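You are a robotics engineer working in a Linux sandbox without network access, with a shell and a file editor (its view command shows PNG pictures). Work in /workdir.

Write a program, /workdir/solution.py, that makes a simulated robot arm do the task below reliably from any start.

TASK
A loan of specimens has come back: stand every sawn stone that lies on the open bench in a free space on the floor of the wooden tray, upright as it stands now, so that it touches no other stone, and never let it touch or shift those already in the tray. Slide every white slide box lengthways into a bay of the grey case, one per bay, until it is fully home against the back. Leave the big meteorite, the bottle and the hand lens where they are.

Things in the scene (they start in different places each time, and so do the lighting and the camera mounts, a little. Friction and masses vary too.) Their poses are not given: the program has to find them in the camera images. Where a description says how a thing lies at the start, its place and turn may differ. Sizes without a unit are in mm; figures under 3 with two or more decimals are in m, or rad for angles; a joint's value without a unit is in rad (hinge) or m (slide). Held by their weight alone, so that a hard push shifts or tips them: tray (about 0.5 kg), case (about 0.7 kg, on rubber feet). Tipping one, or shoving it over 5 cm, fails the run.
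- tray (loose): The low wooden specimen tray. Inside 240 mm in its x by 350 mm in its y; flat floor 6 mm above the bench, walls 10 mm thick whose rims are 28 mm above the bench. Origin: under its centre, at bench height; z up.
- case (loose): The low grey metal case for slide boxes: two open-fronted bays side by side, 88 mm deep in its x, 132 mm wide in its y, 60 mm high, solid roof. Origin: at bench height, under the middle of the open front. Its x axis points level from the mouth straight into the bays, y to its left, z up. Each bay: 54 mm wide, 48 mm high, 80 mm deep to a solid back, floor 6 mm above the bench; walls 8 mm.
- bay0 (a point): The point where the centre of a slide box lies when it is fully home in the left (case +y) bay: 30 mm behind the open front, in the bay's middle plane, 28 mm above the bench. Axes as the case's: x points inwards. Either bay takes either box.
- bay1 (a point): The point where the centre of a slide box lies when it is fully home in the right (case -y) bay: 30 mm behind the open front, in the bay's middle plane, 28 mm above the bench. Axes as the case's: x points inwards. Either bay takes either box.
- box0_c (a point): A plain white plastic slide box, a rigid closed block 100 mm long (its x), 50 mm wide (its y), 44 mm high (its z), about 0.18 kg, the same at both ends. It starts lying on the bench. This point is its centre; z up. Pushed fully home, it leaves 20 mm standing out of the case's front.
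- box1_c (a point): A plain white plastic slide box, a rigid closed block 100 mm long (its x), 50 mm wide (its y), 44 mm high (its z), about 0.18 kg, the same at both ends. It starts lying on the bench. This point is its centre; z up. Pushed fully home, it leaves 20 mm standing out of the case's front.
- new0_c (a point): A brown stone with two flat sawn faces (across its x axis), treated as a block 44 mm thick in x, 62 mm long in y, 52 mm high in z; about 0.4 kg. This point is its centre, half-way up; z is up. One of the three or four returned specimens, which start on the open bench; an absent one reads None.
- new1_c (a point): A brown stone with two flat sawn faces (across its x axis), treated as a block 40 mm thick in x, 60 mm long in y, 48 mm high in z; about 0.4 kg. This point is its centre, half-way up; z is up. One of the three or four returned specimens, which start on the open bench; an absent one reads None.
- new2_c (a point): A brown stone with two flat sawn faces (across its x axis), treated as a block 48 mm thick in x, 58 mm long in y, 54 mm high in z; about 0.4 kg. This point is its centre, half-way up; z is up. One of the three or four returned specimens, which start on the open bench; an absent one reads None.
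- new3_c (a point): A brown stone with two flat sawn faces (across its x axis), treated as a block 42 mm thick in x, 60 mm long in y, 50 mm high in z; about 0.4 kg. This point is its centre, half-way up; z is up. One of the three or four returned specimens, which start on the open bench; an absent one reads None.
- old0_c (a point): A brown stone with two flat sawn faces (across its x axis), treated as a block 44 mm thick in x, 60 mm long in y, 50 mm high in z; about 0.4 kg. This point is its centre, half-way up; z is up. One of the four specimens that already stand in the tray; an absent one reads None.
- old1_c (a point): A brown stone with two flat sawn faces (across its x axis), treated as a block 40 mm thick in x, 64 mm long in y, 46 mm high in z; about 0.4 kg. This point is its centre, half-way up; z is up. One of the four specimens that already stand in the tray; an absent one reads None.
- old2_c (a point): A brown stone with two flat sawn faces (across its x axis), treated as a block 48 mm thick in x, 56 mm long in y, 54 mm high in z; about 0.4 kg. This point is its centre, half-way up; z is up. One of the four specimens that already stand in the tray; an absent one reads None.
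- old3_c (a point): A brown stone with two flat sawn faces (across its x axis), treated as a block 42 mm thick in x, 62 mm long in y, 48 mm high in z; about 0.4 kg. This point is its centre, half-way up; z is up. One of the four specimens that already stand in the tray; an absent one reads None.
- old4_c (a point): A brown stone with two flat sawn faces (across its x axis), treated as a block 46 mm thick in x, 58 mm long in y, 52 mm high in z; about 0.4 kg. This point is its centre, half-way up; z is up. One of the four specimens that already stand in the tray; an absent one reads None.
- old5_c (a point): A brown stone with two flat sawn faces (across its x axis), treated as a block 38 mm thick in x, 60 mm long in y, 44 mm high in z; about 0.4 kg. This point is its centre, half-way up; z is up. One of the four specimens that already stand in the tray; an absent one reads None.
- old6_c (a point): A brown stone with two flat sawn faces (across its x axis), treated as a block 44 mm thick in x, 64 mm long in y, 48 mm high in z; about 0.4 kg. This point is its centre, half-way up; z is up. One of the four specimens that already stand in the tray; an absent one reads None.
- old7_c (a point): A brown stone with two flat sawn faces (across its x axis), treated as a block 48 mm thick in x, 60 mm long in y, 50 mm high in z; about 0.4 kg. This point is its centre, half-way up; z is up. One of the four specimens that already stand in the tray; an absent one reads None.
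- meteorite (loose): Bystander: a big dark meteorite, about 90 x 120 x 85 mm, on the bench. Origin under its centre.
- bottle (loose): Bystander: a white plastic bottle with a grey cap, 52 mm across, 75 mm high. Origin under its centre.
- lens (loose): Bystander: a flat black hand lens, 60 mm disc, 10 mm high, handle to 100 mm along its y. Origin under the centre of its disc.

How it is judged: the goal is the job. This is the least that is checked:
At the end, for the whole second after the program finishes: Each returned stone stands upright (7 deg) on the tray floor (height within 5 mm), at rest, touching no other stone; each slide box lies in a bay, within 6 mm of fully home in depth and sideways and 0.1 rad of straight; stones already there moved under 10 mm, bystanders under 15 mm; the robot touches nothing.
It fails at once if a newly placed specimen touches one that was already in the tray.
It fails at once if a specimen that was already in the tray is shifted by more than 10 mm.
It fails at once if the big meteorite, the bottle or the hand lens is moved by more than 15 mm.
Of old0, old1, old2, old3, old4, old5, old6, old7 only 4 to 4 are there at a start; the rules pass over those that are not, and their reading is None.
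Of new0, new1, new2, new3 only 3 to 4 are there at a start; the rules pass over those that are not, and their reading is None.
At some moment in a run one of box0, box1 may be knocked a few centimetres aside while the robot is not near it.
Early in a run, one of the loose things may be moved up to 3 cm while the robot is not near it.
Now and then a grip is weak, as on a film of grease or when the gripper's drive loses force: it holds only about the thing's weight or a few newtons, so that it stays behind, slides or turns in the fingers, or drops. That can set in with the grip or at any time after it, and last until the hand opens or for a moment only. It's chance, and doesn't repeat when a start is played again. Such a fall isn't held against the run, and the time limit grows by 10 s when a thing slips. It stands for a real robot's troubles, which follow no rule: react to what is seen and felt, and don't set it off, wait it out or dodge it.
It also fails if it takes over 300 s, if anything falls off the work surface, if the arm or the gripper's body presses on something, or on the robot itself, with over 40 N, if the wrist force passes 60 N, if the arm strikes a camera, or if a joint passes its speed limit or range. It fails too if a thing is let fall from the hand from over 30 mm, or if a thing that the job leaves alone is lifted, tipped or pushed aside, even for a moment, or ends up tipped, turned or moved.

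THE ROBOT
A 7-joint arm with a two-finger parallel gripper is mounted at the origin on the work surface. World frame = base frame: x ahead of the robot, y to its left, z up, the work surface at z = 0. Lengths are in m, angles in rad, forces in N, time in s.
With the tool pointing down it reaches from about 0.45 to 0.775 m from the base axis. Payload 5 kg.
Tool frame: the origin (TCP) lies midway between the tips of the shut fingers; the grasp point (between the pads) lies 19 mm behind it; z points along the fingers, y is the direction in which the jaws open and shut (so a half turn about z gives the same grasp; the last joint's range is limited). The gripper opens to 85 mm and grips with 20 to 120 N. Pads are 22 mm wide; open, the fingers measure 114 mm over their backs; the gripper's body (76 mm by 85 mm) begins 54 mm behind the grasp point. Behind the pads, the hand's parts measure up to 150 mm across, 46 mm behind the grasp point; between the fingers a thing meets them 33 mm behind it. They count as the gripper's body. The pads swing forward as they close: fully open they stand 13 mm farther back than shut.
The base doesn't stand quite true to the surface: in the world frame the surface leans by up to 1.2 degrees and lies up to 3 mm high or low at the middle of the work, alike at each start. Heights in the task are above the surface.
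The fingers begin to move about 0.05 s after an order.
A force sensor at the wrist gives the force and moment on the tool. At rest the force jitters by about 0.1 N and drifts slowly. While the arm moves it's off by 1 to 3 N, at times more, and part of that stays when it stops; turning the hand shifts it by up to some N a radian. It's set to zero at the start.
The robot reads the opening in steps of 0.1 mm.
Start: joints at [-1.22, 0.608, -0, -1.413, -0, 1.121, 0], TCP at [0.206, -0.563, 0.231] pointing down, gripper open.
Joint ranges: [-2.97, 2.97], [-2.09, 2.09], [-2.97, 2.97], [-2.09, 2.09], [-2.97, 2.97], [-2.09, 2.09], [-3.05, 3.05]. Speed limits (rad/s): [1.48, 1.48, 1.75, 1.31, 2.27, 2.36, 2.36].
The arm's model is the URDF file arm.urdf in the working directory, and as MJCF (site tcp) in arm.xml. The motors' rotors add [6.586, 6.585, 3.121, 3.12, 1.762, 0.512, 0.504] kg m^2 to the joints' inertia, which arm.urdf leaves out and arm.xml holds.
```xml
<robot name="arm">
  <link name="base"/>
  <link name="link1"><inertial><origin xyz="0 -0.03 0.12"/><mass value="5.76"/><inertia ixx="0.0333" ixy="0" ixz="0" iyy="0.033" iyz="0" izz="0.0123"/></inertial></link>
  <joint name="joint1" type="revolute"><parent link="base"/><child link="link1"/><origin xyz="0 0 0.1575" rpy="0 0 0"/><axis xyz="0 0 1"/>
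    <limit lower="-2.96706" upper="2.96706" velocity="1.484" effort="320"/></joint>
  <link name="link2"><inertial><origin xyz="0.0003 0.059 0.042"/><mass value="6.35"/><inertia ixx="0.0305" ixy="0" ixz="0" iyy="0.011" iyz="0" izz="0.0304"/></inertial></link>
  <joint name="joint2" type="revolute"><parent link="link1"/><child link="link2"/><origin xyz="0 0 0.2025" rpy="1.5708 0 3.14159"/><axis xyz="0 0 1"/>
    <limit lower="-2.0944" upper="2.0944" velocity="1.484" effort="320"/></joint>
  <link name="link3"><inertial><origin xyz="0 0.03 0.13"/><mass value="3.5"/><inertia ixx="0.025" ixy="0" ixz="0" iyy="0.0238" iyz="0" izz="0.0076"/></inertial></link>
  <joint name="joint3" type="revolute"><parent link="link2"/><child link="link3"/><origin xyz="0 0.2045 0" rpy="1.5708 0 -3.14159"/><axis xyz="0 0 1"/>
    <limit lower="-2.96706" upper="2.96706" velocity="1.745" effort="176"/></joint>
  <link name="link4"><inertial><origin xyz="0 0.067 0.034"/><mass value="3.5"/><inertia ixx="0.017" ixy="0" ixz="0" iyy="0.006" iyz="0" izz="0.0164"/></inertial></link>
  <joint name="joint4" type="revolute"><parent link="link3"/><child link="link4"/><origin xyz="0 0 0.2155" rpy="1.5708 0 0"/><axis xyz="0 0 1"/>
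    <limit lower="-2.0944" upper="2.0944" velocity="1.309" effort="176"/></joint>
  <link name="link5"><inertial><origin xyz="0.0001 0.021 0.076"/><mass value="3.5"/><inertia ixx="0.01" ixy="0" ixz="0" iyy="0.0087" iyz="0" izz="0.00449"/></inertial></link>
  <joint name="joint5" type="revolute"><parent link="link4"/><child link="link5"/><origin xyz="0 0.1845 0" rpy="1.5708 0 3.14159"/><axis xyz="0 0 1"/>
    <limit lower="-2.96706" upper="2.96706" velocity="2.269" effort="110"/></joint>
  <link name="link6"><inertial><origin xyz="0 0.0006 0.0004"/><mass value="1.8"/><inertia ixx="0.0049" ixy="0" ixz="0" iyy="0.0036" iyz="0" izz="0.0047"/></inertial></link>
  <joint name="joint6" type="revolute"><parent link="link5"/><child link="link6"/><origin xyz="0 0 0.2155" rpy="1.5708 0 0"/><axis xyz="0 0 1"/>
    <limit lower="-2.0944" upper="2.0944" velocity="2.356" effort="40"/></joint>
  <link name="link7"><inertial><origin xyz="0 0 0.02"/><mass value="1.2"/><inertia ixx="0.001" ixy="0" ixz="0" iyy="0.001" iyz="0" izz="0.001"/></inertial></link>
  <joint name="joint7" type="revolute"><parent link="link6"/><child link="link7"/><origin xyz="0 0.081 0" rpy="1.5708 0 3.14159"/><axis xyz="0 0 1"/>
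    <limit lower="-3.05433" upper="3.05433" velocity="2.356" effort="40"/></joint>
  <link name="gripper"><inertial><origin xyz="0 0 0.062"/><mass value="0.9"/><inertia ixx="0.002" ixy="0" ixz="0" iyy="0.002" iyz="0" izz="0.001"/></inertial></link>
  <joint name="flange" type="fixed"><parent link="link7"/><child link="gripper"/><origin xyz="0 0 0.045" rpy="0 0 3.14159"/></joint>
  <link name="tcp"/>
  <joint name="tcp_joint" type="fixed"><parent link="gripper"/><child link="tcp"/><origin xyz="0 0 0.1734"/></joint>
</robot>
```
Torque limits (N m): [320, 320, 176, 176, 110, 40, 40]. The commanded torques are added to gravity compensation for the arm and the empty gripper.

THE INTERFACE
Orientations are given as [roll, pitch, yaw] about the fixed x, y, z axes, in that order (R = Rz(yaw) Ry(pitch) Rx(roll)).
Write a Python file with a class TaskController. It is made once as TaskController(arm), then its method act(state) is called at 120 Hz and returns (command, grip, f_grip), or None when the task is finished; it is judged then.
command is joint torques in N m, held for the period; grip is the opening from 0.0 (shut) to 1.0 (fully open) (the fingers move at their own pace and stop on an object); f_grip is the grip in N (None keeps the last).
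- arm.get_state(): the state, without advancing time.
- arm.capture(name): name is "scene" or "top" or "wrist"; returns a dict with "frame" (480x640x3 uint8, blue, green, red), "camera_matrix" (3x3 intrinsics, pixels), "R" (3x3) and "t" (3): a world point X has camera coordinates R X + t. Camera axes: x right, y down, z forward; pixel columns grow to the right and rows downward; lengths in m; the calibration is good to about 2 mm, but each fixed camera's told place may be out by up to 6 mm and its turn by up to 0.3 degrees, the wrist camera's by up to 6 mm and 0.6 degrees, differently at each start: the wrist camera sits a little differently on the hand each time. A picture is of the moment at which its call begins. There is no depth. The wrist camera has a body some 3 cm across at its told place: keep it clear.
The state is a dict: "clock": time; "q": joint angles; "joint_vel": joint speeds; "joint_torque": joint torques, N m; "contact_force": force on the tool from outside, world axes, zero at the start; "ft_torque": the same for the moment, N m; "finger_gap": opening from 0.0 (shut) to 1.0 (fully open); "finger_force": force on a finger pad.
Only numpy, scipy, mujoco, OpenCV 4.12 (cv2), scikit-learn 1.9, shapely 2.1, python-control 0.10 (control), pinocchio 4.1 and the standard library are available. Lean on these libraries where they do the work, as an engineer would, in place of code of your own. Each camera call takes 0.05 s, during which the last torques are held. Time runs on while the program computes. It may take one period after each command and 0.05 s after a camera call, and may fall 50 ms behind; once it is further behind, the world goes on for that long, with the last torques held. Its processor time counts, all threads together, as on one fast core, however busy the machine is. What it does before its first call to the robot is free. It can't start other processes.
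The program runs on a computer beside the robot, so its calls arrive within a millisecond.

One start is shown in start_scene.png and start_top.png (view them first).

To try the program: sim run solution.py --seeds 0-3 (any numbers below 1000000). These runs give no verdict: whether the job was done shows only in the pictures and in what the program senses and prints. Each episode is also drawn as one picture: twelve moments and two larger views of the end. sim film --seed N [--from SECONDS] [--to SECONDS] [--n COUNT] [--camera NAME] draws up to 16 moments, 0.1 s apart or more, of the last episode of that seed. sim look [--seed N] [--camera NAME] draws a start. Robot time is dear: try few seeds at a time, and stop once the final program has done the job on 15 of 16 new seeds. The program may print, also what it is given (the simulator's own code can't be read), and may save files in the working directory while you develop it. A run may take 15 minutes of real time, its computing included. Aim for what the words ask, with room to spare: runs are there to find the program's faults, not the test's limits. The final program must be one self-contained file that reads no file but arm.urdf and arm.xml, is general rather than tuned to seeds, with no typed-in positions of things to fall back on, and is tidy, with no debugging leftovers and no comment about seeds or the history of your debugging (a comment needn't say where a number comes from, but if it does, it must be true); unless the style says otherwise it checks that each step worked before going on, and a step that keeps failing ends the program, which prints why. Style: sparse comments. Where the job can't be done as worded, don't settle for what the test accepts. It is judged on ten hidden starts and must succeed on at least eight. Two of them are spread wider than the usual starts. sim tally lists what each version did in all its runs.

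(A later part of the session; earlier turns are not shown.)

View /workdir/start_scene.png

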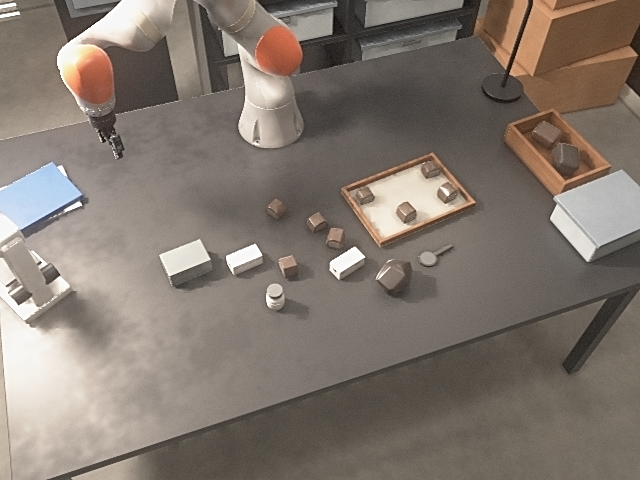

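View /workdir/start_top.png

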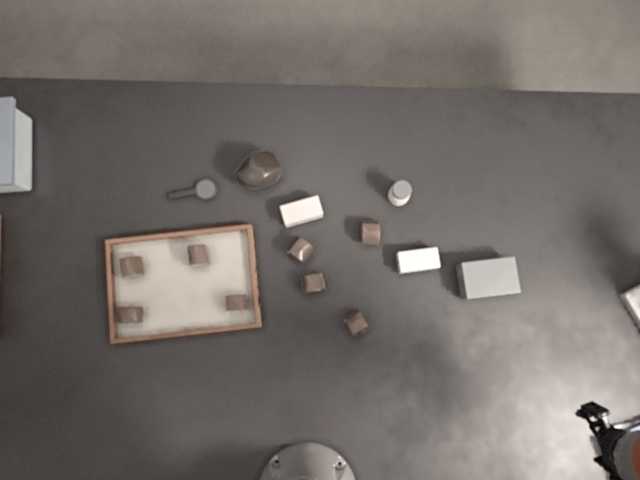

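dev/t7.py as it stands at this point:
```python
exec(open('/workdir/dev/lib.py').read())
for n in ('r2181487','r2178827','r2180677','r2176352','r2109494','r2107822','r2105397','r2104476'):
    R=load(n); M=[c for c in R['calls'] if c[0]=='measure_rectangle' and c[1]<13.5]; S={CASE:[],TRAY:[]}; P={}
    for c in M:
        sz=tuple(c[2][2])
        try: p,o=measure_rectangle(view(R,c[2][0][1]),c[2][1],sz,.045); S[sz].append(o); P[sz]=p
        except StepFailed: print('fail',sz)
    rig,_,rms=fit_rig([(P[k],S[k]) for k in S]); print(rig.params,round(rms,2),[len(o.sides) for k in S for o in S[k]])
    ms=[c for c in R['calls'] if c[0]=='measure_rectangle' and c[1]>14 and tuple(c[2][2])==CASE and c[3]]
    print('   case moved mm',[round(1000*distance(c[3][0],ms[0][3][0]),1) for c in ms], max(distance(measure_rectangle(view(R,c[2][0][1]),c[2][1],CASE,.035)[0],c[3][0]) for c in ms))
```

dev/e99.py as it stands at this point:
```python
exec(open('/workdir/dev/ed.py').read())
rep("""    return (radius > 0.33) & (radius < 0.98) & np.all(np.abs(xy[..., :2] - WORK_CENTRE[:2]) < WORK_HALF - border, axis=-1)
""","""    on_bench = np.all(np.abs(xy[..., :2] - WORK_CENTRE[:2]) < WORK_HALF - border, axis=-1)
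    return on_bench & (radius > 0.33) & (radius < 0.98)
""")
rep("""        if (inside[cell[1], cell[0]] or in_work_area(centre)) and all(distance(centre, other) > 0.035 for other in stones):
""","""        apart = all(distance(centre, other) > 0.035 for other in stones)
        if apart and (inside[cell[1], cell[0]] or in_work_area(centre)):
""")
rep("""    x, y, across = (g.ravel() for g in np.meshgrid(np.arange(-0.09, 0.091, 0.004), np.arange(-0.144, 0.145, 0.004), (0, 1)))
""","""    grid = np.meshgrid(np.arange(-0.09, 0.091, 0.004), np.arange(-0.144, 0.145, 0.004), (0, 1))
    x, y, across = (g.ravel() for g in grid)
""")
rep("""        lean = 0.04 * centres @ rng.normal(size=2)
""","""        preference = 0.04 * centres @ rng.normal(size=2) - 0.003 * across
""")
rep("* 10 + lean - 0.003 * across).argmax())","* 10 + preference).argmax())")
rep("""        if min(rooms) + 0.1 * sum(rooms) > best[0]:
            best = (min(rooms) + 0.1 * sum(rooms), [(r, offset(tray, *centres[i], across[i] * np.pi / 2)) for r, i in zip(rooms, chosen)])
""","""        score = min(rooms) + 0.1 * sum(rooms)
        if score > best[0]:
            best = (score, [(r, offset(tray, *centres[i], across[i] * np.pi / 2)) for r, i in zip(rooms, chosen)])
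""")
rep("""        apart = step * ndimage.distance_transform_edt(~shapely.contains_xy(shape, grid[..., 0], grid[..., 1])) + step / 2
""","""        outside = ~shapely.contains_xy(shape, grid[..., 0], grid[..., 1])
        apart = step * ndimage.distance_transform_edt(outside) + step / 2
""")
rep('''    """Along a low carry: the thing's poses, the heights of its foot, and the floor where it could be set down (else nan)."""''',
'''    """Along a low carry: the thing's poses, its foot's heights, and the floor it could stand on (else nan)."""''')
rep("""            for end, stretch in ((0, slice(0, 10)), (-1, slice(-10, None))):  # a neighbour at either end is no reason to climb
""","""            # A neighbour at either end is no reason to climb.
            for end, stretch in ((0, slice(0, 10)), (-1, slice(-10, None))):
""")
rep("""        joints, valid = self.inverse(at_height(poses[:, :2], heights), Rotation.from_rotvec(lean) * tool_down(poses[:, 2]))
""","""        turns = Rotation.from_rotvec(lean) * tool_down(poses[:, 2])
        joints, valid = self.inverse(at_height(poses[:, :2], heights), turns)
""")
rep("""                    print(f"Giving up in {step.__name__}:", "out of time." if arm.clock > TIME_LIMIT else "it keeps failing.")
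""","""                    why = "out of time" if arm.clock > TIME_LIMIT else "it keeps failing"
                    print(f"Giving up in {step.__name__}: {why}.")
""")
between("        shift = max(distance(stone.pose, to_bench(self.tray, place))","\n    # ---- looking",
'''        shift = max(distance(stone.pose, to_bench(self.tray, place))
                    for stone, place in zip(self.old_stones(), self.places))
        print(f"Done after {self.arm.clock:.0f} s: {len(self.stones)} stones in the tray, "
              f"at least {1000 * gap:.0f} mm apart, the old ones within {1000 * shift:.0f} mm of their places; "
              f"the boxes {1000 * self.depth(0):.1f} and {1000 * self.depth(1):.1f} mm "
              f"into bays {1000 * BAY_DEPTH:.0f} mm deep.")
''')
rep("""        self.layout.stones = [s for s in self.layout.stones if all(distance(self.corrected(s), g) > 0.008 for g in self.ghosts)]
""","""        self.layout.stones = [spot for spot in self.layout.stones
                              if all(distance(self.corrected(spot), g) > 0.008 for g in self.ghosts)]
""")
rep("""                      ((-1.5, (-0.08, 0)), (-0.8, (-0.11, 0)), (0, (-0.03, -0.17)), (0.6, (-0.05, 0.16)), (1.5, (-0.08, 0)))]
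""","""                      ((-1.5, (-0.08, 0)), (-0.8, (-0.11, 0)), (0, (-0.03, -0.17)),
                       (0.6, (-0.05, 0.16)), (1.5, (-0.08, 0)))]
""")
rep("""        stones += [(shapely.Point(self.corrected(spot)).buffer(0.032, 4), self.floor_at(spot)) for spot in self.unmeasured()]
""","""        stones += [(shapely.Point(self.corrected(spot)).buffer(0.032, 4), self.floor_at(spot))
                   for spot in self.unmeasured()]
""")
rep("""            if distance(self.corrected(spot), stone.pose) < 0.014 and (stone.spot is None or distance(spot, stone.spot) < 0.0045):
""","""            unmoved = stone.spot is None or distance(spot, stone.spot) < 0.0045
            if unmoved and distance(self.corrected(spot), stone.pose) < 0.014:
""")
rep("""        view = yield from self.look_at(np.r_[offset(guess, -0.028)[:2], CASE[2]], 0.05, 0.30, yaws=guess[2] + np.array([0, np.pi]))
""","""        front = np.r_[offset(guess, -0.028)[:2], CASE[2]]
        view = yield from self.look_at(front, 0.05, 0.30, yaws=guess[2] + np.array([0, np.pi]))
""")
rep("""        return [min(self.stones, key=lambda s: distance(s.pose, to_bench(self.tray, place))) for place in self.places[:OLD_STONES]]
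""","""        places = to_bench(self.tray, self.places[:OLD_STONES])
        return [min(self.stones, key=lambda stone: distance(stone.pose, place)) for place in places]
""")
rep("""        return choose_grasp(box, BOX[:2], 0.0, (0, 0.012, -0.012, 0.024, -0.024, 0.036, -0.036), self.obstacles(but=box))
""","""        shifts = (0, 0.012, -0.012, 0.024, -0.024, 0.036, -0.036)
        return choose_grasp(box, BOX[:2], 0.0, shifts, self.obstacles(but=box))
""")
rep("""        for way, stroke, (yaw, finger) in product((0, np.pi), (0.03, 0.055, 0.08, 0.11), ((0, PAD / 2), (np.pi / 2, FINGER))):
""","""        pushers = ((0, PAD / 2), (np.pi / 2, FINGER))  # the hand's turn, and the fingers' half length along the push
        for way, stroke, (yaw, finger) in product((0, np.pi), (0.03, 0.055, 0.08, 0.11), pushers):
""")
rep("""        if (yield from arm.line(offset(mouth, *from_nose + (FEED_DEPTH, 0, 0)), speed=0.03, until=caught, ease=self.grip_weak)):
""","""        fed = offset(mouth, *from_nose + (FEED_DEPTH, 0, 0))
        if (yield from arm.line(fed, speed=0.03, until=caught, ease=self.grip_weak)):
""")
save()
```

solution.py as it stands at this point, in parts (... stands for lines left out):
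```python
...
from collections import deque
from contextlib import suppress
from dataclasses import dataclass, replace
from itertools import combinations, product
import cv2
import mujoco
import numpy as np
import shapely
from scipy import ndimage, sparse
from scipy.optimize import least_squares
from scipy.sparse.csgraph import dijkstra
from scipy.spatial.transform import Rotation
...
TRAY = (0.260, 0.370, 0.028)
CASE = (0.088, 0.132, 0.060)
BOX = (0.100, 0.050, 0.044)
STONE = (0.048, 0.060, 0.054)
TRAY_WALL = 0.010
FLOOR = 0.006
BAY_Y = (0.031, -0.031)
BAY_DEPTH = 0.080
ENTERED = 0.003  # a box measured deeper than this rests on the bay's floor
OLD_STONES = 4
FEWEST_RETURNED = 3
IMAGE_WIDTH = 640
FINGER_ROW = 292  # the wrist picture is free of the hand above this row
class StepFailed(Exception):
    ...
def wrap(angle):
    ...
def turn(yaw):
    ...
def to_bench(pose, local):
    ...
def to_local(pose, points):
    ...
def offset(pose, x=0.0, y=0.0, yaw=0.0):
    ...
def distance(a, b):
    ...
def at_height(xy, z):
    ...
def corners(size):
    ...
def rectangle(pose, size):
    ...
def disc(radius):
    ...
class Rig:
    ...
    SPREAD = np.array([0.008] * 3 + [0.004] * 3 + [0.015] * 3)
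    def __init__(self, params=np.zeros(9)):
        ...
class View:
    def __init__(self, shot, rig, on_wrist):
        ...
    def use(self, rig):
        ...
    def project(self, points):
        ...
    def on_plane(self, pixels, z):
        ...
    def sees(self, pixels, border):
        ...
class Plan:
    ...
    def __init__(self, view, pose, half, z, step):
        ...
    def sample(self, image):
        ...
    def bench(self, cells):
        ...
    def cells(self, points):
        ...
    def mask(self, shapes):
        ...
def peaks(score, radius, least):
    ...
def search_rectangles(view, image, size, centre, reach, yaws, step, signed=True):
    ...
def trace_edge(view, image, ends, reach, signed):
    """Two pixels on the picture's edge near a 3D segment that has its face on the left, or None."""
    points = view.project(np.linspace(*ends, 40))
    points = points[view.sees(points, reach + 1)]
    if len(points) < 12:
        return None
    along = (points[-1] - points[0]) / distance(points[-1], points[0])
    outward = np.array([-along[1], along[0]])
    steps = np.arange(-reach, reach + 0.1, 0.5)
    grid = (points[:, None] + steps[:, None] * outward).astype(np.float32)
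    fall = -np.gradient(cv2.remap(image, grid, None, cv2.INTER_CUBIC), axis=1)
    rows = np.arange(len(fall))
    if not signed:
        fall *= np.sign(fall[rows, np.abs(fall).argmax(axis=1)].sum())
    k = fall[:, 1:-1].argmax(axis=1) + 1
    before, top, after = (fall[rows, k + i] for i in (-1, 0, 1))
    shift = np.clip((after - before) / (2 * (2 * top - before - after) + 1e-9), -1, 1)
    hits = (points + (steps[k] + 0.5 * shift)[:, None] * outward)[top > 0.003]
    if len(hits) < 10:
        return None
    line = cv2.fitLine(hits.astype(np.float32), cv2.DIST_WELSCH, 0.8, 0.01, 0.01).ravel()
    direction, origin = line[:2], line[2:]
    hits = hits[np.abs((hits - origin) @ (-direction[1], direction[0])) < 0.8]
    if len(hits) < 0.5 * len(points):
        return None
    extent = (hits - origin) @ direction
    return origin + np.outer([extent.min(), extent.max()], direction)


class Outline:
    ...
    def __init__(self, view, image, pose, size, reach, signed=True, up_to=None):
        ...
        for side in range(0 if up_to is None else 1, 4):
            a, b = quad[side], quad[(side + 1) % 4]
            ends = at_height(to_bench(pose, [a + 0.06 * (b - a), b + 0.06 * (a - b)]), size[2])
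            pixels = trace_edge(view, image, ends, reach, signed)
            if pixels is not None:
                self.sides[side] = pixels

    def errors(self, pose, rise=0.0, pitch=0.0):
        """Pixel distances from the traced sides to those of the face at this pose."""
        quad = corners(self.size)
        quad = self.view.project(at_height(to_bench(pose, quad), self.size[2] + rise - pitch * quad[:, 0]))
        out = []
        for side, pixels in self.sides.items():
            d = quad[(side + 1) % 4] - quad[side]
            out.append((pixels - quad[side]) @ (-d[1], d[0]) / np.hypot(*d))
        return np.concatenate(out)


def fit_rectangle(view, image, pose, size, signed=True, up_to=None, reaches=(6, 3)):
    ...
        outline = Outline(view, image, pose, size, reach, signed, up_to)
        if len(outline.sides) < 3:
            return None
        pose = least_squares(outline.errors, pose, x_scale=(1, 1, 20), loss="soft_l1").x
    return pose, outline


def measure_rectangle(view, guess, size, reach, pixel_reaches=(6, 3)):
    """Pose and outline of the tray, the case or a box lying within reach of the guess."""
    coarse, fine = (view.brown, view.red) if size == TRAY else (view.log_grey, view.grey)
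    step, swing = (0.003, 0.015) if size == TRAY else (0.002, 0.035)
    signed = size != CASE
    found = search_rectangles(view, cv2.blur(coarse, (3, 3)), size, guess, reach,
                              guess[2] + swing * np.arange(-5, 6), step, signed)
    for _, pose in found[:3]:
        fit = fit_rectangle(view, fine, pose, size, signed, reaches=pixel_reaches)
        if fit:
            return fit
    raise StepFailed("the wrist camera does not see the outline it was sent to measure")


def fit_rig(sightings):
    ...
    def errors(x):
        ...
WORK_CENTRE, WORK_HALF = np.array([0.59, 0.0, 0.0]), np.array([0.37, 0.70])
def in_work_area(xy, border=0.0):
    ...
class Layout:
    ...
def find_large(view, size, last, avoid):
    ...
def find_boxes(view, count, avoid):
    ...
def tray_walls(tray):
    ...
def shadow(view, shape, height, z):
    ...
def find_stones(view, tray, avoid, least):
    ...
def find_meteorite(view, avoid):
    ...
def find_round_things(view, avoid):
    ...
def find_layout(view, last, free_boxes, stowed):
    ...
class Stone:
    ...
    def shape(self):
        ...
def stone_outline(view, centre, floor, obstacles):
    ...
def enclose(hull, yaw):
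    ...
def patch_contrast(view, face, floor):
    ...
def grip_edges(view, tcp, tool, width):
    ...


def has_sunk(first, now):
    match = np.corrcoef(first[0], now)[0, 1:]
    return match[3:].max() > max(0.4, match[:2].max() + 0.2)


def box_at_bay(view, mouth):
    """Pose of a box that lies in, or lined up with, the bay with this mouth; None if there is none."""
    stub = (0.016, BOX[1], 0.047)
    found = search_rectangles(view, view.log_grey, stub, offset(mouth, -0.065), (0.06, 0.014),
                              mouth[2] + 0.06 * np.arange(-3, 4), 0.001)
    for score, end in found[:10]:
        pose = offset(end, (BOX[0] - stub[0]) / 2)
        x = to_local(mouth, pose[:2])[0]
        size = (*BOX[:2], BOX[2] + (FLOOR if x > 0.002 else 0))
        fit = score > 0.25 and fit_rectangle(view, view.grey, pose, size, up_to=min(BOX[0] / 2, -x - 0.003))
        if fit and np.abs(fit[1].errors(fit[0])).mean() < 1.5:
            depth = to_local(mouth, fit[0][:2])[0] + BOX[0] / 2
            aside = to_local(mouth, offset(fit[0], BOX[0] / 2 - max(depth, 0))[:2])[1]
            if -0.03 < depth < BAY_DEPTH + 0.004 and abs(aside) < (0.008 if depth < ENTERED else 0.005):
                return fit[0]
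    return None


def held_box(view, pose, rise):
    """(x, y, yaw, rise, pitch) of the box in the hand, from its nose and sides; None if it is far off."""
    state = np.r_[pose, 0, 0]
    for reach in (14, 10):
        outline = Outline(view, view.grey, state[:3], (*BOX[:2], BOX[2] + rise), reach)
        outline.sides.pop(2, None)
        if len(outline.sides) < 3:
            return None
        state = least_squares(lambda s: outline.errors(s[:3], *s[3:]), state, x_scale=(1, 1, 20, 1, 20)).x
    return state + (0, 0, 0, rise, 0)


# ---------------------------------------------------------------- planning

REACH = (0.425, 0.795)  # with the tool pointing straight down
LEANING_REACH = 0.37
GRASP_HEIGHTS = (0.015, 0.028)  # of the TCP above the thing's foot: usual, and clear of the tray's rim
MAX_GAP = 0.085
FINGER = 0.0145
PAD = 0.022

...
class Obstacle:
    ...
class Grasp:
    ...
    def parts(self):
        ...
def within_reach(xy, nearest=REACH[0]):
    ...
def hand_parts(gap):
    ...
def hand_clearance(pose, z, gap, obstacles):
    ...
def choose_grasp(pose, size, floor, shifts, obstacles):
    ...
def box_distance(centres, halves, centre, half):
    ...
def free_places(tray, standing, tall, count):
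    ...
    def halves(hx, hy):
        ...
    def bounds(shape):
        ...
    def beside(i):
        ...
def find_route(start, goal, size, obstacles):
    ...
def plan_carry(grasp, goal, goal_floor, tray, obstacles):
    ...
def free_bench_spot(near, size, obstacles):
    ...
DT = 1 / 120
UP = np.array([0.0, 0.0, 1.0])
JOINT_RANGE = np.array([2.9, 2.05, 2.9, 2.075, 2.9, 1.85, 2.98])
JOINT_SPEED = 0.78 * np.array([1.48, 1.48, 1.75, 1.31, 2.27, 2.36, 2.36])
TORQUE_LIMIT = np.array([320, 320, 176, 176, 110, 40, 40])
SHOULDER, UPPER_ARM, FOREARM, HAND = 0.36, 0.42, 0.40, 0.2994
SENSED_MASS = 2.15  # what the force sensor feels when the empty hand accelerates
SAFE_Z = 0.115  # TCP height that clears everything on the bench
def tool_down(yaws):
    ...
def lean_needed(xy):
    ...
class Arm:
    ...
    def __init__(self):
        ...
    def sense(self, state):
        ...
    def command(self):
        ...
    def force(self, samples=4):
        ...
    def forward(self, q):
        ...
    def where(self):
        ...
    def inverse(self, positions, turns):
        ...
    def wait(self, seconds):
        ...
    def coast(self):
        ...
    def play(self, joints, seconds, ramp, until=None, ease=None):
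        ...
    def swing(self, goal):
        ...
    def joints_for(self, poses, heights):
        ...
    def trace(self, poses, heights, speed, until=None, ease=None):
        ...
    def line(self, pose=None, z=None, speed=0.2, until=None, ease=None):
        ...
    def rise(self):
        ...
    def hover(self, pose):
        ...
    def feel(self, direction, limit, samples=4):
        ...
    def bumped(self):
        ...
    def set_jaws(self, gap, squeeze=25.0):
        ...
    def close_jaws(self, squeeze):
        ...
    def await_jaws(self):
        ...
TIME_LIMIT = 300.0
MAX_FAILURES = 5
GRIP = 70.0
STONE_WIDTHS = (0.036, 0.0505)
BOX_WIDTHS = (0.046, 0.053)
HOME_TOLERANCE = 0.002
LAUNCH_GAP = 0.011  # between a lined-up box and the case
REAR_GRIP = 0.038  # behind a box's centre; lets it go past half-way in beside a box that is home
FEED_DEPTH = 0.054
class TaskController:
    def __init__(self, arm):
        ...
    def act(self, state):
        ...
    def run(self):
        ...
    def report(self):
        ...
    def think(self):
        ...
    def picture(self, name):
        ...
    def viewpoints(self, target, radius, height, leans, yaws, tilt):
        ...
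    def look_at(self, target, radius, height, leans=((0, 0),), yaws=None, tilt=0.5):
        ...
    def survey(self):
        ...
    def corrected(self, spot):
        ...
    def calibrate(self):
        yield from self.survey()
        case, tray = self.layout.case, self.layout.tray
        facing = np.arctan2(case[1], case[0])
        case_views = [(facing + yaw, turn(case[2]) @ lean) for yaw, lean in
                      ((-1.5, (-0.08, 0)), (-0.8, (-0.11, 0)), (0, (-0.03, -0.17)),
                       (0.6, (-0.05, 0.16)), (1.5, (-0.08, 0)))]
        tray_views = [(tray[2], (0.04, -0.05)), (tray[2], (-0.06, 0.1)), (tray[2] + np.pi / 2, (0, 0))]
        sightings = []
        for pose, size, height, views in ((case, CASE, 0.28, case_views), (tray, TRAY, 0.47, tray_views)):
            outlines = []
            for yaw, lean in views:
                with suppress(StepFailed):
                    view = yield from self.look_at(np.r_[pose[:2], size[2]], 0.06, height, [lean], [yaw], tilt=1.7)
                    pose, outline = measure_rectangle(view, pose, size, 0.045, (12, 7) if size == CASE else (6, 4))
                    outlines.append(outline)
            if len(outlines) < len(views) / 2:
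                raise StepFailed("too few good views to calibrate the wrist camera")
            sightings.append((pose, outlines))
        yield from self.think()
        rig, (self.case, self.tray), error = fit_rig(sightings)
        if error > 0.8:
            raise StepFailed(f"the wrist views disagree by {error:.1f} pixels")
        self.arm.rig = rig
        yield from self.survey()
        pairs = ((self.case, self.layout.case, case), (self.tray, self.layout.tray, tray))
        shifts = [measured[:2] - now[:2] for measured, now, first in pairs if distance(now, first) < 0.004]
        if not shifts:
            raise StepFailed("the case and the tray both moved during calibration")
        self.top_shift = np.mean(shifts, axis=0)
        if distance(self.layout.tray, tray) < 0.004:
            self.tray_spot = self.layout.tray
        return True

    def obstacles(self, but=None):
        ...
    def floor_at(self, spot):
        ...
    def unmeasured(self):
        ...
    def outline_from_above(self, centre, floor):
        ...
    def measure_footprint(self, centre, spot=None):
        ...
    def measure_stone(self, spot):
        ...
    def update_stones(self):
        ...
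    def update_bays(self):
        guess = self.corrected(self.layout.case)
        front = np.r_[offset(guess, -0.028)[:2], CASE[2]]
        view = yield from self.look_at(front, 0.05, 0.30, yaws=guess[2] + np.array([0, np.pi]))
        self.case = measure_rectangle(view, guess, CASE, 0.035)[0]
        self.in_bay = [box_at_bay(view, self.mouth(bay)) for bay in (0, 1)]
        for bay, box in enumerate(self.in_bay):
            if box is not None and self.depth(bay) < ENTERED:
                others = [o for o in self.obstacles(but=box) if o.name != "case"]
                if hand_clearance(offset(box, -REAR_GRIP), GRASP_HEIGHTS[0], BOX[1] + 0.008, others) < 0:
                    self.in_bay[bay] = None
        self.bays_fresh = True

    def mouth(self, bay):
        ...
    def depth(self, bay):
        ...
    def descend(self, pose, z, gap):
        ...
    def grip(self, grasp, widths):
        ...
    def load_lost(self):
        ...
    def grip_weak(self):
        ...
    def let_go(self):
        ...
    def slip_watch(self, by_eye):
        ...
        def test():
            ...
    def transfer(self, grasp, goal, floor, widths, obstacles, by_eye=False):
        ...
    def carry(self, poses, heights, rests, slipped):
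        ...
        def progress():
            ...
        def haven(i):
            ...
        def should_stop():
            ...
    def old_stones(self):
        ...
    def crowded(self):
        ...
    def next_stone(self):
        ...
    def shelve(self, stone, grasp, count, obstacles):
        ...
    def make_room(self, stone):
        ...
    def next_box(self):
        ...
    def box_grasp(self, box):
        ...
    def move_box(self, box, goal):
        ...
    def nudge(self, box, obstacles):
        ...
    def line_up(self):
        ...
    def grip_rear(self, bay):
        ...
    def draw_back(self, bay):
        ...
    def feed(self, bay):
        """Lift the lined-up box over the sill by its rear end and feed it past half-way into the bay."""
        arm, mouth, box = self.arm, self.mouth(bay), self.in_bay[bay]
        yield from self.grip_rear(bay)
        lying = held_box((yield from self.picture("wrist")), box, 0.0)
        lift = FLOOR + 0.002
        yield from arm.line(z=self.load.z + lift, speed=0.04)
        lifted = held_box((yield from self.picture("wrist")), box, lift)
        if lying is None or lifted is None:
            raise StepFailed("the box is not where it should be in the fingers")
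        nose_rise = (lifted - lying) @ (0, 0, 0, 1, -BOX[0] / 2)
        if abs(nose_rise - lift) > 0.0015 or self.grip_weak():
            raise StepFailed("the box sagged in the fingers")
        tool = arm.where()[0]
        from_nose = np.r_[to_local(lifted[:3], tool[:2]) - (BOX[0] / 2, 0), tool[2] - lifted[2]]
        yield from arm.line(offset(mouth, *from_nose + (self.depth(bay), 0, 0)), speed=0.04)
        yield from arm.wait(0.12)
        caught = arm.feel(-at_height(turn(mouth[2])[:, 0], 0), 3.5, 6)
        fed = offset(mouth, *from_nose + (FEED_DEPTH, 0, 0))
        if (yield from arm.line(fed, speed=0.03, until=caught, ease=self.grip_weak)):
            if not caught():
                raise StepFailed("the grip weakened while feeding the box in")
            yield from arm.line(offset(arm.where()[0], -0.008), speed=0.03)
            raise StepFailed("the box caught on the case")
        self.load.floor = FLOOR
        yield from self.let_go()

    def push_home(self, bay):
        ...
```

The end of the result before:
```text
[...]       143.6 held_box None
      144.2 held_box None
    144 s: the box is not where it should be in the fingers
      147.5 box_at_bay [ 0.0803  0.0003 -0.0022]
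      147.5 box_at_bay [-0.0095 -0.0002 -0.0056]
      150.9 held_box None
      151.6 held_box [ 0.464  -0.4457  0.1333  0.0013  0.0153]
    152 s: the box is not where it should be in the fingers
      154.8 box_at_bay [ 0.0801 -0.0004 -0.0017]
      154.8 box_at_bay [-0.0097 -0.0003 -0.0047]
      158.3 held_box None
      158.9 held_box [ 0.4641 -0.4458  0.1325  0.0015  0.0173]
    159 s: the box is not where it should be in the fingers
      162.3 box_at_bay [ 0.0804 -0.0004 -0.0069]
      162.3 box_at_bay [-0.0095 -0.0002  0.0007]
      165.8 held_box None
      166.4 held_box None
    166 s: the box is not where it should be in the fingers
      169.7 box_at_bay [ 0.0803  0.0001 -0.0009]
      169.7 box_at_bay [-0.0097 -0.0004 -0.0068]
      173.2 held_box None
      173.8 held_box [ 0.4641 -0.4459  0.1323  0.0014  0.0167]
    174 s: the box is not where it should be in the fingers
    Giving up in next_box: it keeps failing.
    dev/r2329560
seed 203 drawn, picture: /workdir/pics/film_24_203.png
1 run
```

```bash
cd /workdir && cat > dev/t7.py <<'EOF'
exec(open('/workdir/dev/lib.py').read())
R=load('r2329560')
ims=[]
for c in R['calls']:
    if c[0]=='held_box':
        v=view(R,c[2][0][1]); pose,rise=c[2][1:]
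        im=v.shot['frame'].copy()
        q=v.project(at_height(to_bench(pose,corners(BOX)),BOX[2]+rise))
        cv2.polylines(im,[np.round(q).astype(np.int32)],True,(0,0,255),1)
        state=np.r_[pose,0,0]
        for reach in (14,10):
            o=Outline(v,v.grey,state[:3],(*BOX[:2],BOX[2]+rise),reach); o.sides.pop(2,None)
            print(round(c[1],1),reach,list(o.sides),state-np.r_[pose,0,0])
            for p in o.sides.values(): cv2.line(im,*np.round(p).astype(int),(0,255,0) if reach==14 else (255,0,0),1)
            if len(o.sides)<3: break
            state=least_squares(lambda s:o.errors(s[:3],*s[3:]),state,x_scale=(1,1,20,1,20)).x
        ims.append(im[:400,160:560])
sheet(ims[:6],3)
EOF
python dev/t7.py
```

View /workdir/dev/z.png

```text
111.8 14 [0, 1, 3] [0. 0. 0. 0. 0.]
111.8 10 [0, 1, 3] [-0.0008 -0.0006  0.0016 -0.0062  0.0205]
112.5 14 [0, 1, 3] [0. 0. 0. 0. 0.]
112.5 10 [0, 1, 3] [-0.0008 -0.0006  0.0012 -0.0063  0.0229]
143.6 14 [0, 3] [0. 0. 0. 0. 0.]
144.2 14 [0, 3] [0. 0. 0. 0. 0.]
150.9 14 [0, 3] [0. 0. 0. 0. 0.]
151.6 14 [0, 1, 3] [0. 0. 0. 0. 0.]
151.6 10 [0, 1, 3] [-0.0008 -0.001   0.0003 -0.0066  0.0146]
158.3 14 [0, 3] [0. 0. 0. 0. 0.]
158.9 14 [0, 1, 3] [0. 0. 0. 0. 0.]
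158.9 10 [0, 1, 3] [-0.0006 -0.001   0.001  -0.0065  0.0137]
165.8 14 [0, 3] [0. 0. 0. 0. 0.]
166.4 14 [0, 3] [0. 0. 0. 0. 0.]
173.2 14 [0, 1, 3] [0. 0. 0. 0. 0.]
173.2 10 [0, 3] [-0.0007 -0.0009  0.0008 -0.0064  0.0133]
173.8 14 [0, 1, 3] [0. 0. 0. 0. 0.]
173.8 10 [0, 1, 3] [-0.0007 -0.0009  0.0001 -0.0066  0.0147]
```

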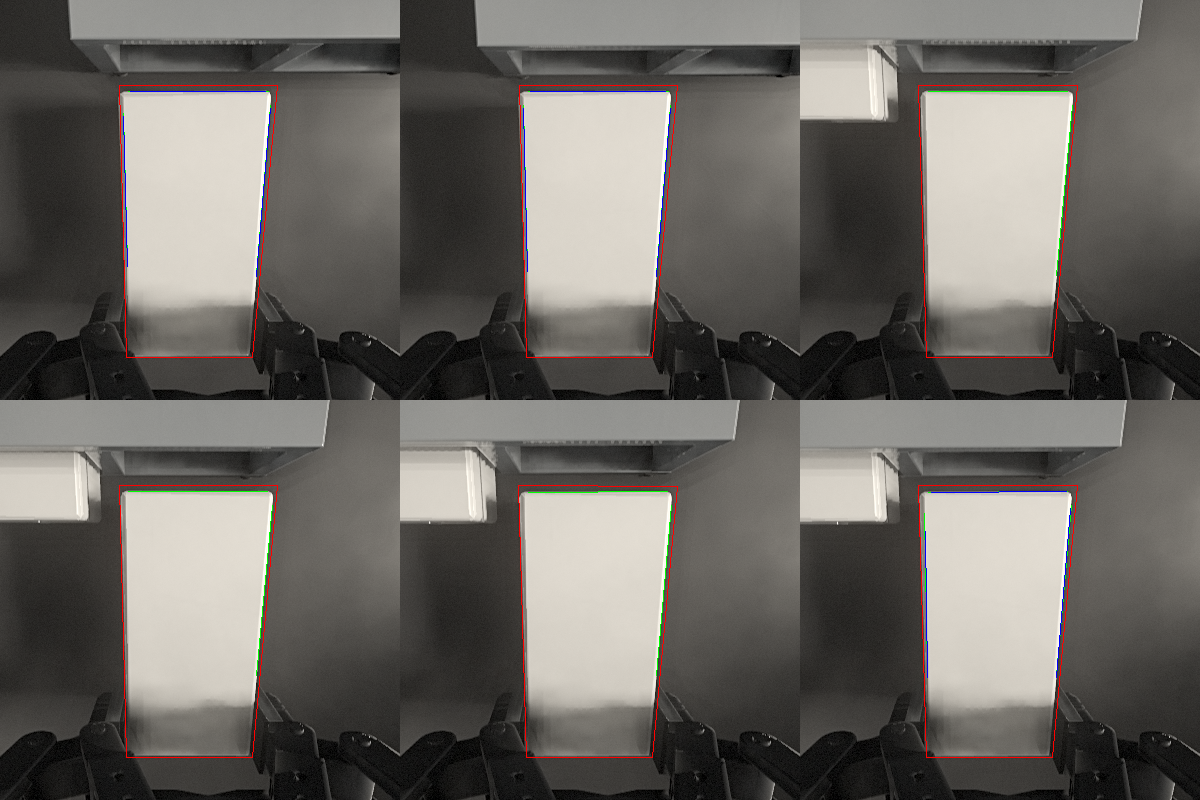

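```bash
cd /workdir && cp solution.py dev/v23.py && ls dev/*.pkl | wc -l && cat dev/t5.py && cat > dev/t8.py <<'EOF'
exec(open('/workdir/dev/lib.py').read())
import os
for f in sorted(glob.glob('dev/r*.pkl'),key=os.path.getmtime):
    try: R=pickle.load(open(f,'rb'))
    except Exception as e: print(f,'x'); continue
    H=[c for c in R.get('calls',[]) if c[0]=='held_box']
    out=[]
    for a,b in zip(H[::2],H[1::2]):
        if a[3] is None or b[3] is None: out.append('None'); continue
        s=R['shots'][b[2][0][1]]
        if 'tcp' not in s: continue
        p,T=s['tcp']; yaw=np.arctan2(T[1,0]+T[0,1],T[0,0]-T[1,1])
        loc=to_local(b[3][:3],p[:2]); sag=0.008-(b[3]-a[3])@(0,0,0,1,-.05)
        out.append(f"[x{1000*loc[0]:.1f} y{1000*loc[1]:.1f} yaw{wrap(yaw-b[3][2]):.3f} sag{1000*sag:.1f}]")
    print(f,len(H),*out)
EOF
python dev/t8.py
```

```text
17
exec(open('/workdir/dev/lib.py').read())
cams=[pickle.load(open(f,'rb'))[0][0] for f in sorted(glob.glob('dev/sv_*'))]
ims=[]
for s in range(48,148):
    shot=dict(cams[s%2]); shot['frame']=im=cv2.imread(f'dev/top_{s}.png'); v=View(shot,Rig(),False)
    try: L=find_layout(v,None,2,[])
    except StepFailed as e: print(s,e); ims.append(im[90:400,70:560]); continue
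    ins=sum(rectangle(L.tray,TRAY).contains(shapely.Point(p)) for p in L.stones)
    if ins!=4 or len(L.stones) not in (7,8) or len(L.boxes)!=2: print(s,ins,len(L.stones),len(L.boxes))
    def dr(p,z,c): cv2.polylines(im,[np.round(v.project(at_height(np.array(p.exterior.coords),z))*16).astype(np.int32)],1,c,2,cv2.LINE_AA,4)
    dr(rectangle(L.tray,TRAY),.028,(0,255,0)); dr(rectangle(L.case,CASE),.06,(255,0,0)); dr(L.meteorite,.04,(0,255,255)); dr(L.bottle,.06,(255,0,255)); dr(L.lens,.01,(255,255,0))
    for b in L.boxes: dr(rectangle(b,BOX),.044,(0,0,255))
    for p in L.stones: dr(shapely.Point(p).buffer(.006),.035,(0,255,0))
    ims.append(im[90:400,70:560])
ims=[cv2.resize(i,None,fx=.64,fy=.64,interpolation=cv2.INTER_AREA) for i in ims]
sheet(ims[:54],6,'dev/m.png'); sheet(ims[54:],6)
Traceback (most recent call last):
  File "/workdir/dev/t8.py", line 6, in <module>
    H=[c for c in R.get('calls',[]) if c[0]=='held_box']
                  ^^^^^
AttributeError: 'numpy.ndarray' object has no attribute 'get'
```

```bash
cd /workdir && sed -i "s/    H=\[c for/    if not isinstance(R,dict): continue\n    H=[c for/" dev/t8.py && python dev/t8.py; df -h . | tail -1
```

```text
dev/r2104476.pkl 6 [x-36.0 y-0.2 yaw0.004 sag8.0] [x-35.8 y-0.2 yaw-0.000 sag0.4] [x-36.1 y-0.3 yaw0.003 sag0.5]
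dev/r2105397.pkl 4 [x-35.5 y0.1 yaw-0.001 sag0.4] [x-35.4 y-0.1 yaw0.011 sag-0.2]
dev/r2107822.pkl 4 [x-36.0 y0.4 yaw-0.010 sag0.5] [x-35.6 y0.5 yaw-0.004 sag0.5]
dev/r2109494.pkl 4 [x-34.5 y-0.5 yaw-0.002 sag0.5] [x-34.9 y-0.5 yaw0.010 sag0.5]
dev/r2176352.pkl 4 [x-37.7 y0.1 yaw-0.005 sag0.4] [x-37.7 y0.1 yaw0.003 sag0.5]
dev/r2178827.pkl 4 [x-37.3 y0.2 yaw-0.007 sag0.5] [x-37.2 y0.3 yaw0.000 sag0.5]
dev/r2180677.pkl 2 [x-36.9 y0.1 yaw-0.004 sag0.4]
dev/r2181487.pkl 4 [x-37.6 y-0.6 yaw0.003 sag0.2] [x-37.6 y-0.7 yaw0.006 sag0.6]
dev/r2209261.pkl 6 [x-37.3 y-0.1 yaw-0.001 sag8.1] [x-37.4 y-0.1 yaw-0.004 sag0.6] [x-37.4 y-0.1 yaw-0.006 sag0.7]
dev/r2232747.pkl 4 [x-36.9 y0.0 yaw-0.004 sag0.5] [x-36.7 y-0.0 yaw0.002 sag0.6]
dev/r2261066.pkl 8 [x-38.0 y-0.0 yaw-0.002 sag8.0] [x-37.4 y-0.0 yaw-0.005 sag0.2] [x-37.3 y-0.1 yaw-0.007 sag0.3] [x-37.1 y-0.0 yaw0.001 sag0.2]
dev/r2265606.pkl 6 [x-37.0 y-0.1 yaw-0.003 sag0.2] [x-37.2 y-0.0 yaw-0.004 sag0.1] [x-37.0 y-0.1 yaw0.001 sag0.2]
dev/r2329560.pkl 12 [x-37.1 y0.6 yaw-0.001 sag0.2] None None None None None
/dev/vda        252G  4.1G   78G   6% /
```

```bash
cd /workdir && cat > dev/e100.py <<'EOF'
exec(open('/workdir/dev/ed.py').read())
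rep("""    k = fall[:, 1:-1].argmax(axis=1) + 1
    before, top, after = (fall[rows, k + i] for i in (-1, 0, 1))
""","""    # A shaded rim gives two edges side by side; keep to the stronger straight one.
    lines = np.round(np.linspace(*np.indices((len(steps),) * 2).reshape(2, -1), len(rows))).astype(int)
    best = lines[:, fall[rows[:, None], lines].sum(axis=0).argmax()]
    k = np.where(np.abs(np.arange(len(steps)) - best[:, None]) <= 2, fall, -np.inf)[:, 1:-1].argmax(axis=1) + 1
    before, top, after = (fall[rows, k + i] for i in (-1, 0, 1))
    clear = top >= np.max([before, after, 0.7 * fall[:, 1:-1].max(axis=1)], axis=0).clip(0.003)
""")
rep("outward)[top > 0.003]","outward)[clear]")
rep("""    def errors(self, pose, rise=0.0, pitch=0.0):""","""    def errors(self, pose):""")
rep("""        quad = corners(self.size)
        quad = self.view.project(at_height(to_bench(pose, quad), self.size[2] + rise - pitch * quad[:, 0]))
""","""        quad = self.view.project(at_height(to_bench(pose, corners(self.size)), self.size[2]))
""")
between("def held_box(","\n\n# ---------------------------------------------------------------- planning",
'''def nose_sag(lying, lifted, box):
    """How far the nose of a box held by its rear has sunk in the hand between two wrist pictures."""
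    x, y = np.meshgrid(np.arange(0.01, 0.046, 0.001), np.arange(-0.03, 0.0301, 0.0002))
    top = at_height(to_bench(box, np.c_[x.ravel(), y.ravel()]), BOX[2])
    sags = np.arange(-0.002, 0.0101, 0.0005)
    drops = np.outer(sags, (x.ravel() + REAR_GRIP) / (BOX[0] / 2 + REAR_GRIP))

    def edges(view, points):
        across = np.gradient(view.grey, axis=1)
        return cv2.remap(across, lying.project(points).astype(np.float32), None, cv2.INTER_LINEAR)

    match = np.corrcoef(edges(lying, top[None]), edges(lifted, top - drops[..., None] * UP))[0, 1:]
    return sags[match.argmax()]
''')
between("        lying = held_box(","        yield from arm.wait(0.12)\n        caught",
'''        lying = yield from self.picture("wrist")
        yield from arm.line(z=self.load.z + FLOOR + 0.002, speed=0.04)
        lifted = yield from self.picture("wrist")
        if self.grip_weak() or nose_sag(lying, lifted, box) > 0.0018:
            raise StepFailed("the box sagged in the fingers")
        # The jaws have centred and squared the box, so only its depth needs the camera's word.
        to_nose = BOX[0] / 2 - to_local(box, arm.where()[0][:2])[0]
        yield from arm.line(offset(mouth, self.depth(bay) - to_nose), speed=0.04)
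''')
rep("fed = offset(mouth, *from_nose + (FEED_DEPTH, 0, 0))","fed = offset(mouth, FEED_DEPTH - to_nose)")
save()
EOF
python dev/e100.py && grep -n "held_box\|from_nose" solution.py; cat > dev/t9.py <<'EOF'
exec(open('/workdir/dev/lib.py').read())
import os
OLD={}; exec(open('/workdir/dev/v23.py').read(),OLD)
for f in sorted(glob.glob('dev/r2[0-9]*.pkl'),key=os.path.getmtime):
    try: R=load(os.path.basename(f)[:-4])
    except Exception as e: continue
    H=[c for c in R['calls'] if c[0]=='held_box']; out=[]
    for a,b in zip(H[::2],H[1::2]):
        t=time.process_time(); va,vb=view(R,a[2][0][1]),view(R,b[2][0][1]); t=time.process_time()
        sg=nose_sag(va,vb,a[2][1]); t=time.process_time()-t
        old=np.nan if a[3] is None or b[3] is None else 0.008-(b[3]-a[3])@(0,0,0,1,-.05)
        out.append(f"{1000*sg:.1f}/{1000*old:.1f}")
    d=[];m=[];ns=[0,0]
    for c in R['calls']:
        if c[0]=='box_at_bay':
            v=view(R,c[2][0][1]); n=box_at_bay(v,c[2][1]); o=OLD['box_at_bay'](v,c[2][1])
            if (n is None)!=(o is None): print('  differs',c[1],n,o)
            elif n is not None: d.append(distance(n,o))
        if c[0]=='measure_rectangle':
            v=view(R,c[2][0][1]); a=[c[2][1],tuple(c[2][2]),*c[2][3:]]; r=[]
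            for F in (measure_rectangle,OLD['measure_rectangle']):
                try: r.append(F(v,*a))
                except Exception as e: r.append(None)
            if None in r: print('  fail',c[1],[x is None for x in r])
            else: m.append(distance(r[0][0],r[1][0])); ns[0]+=len(r[0][1].sides); ns[1]+=len(r[1][1].sides)
    print(f,*out,'t%.3f'%t,'| bay %.2f rect %.2f'%(1000*max(d,default=0),1000*max(m,default=0)),ns)
EOF
python dev/t9.py; python dev/t5.py
```

```text
  fail 2.6417 [True, False]
  fail 3.85 [True, False]
  fail 6.575 [True, False]
  fail 7.95 [True, False]
dev/r2104476.pkl 10.0/8.0 0.0/0.4 0.0/0.5 t0.013 | bay 0.00 rect 1.56 [61, 62]
  fail 5.45 [True, False]
  fail 10.0583 [True, False]
dev/r2105397.pkl 0.0/0.4 0.0/-0.2 t0.012 | bay 0.00 rect 1.78 [54, 59]
  fail 10.0583 [True, True]
  fail 11.075 [True, False]
  fail 12.9667 [True, False]
dev/r2107822.pkl 0.0/0.5 0.0/0.5 t0.014 | bay 0.06 rect 0.39 [61, 64]
dev/r2109494.pkl 0.0/0.5 0.0/0.5 t0.013 | bay 0.04 rect 1.99 [70, 75]
dev/r2176352.pkl 0.0/0.4 0.0/0.5 t0.013 | bay 0.02 rect 0.73 [59, 64]
  fail 2.625 [True, False]
  fail 3.825 [True, False]
  fail 5.1333 [True, False]
  fail 6.2417 [True, False]
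dev/r2178827.pkl 0.0/0.5 0.0/0.5 t0.013 | bay 0.00 rect 0.78 [47, 48]
  fail 9.7 [True, False]
dev/r2180677.pkl 0.0/0.4 t0.014 | bay 0.05 rect 1.27 [85, 91]
  fail 2.675 [True, True]
  fail 3.875 [True, False]
  fail 5.175 [True, False]
  fail 7.7417 [True, False]
dev/r2181487.pkl 0.0/0.2 0.0/0.6 t0.014 | bay 0.01 rect 0.00 [55, 55]
dev/r2209261.pkl 8.0/8.1 0.0/0.6 0.0/0.7 t0.013 | bay 0.00 rect 0.70 [81, 82]
  fail 9.6417 [True, False]
dev/r2232747.pkl 0.0/0.5 0.0/0.6 t0.011 | bay 0.02 rect 1.27 [81, 87]
dev/r2261066.pkl 8.0/8.0 0.0/0.2 0.0/0.3 0.0/0.2 t0.011 | bay 0.01 rect 0.01 [76, 76]
dev/r2265606.pkl 0.0/0.2 0.0/0.1 0.0/0.2 t0.013 | bay 0.01 rect 0.00 [72, 72]
  fail 9.825 [True, False]
dev/r2329560.pkl 0.0/0.2 0.0/nan 0.0/nan 0.0/nan 0.0/nan 0.0/nan t0.012 | bay 0.21 rect 1.48 [70, 71]
95 5 11 2
```

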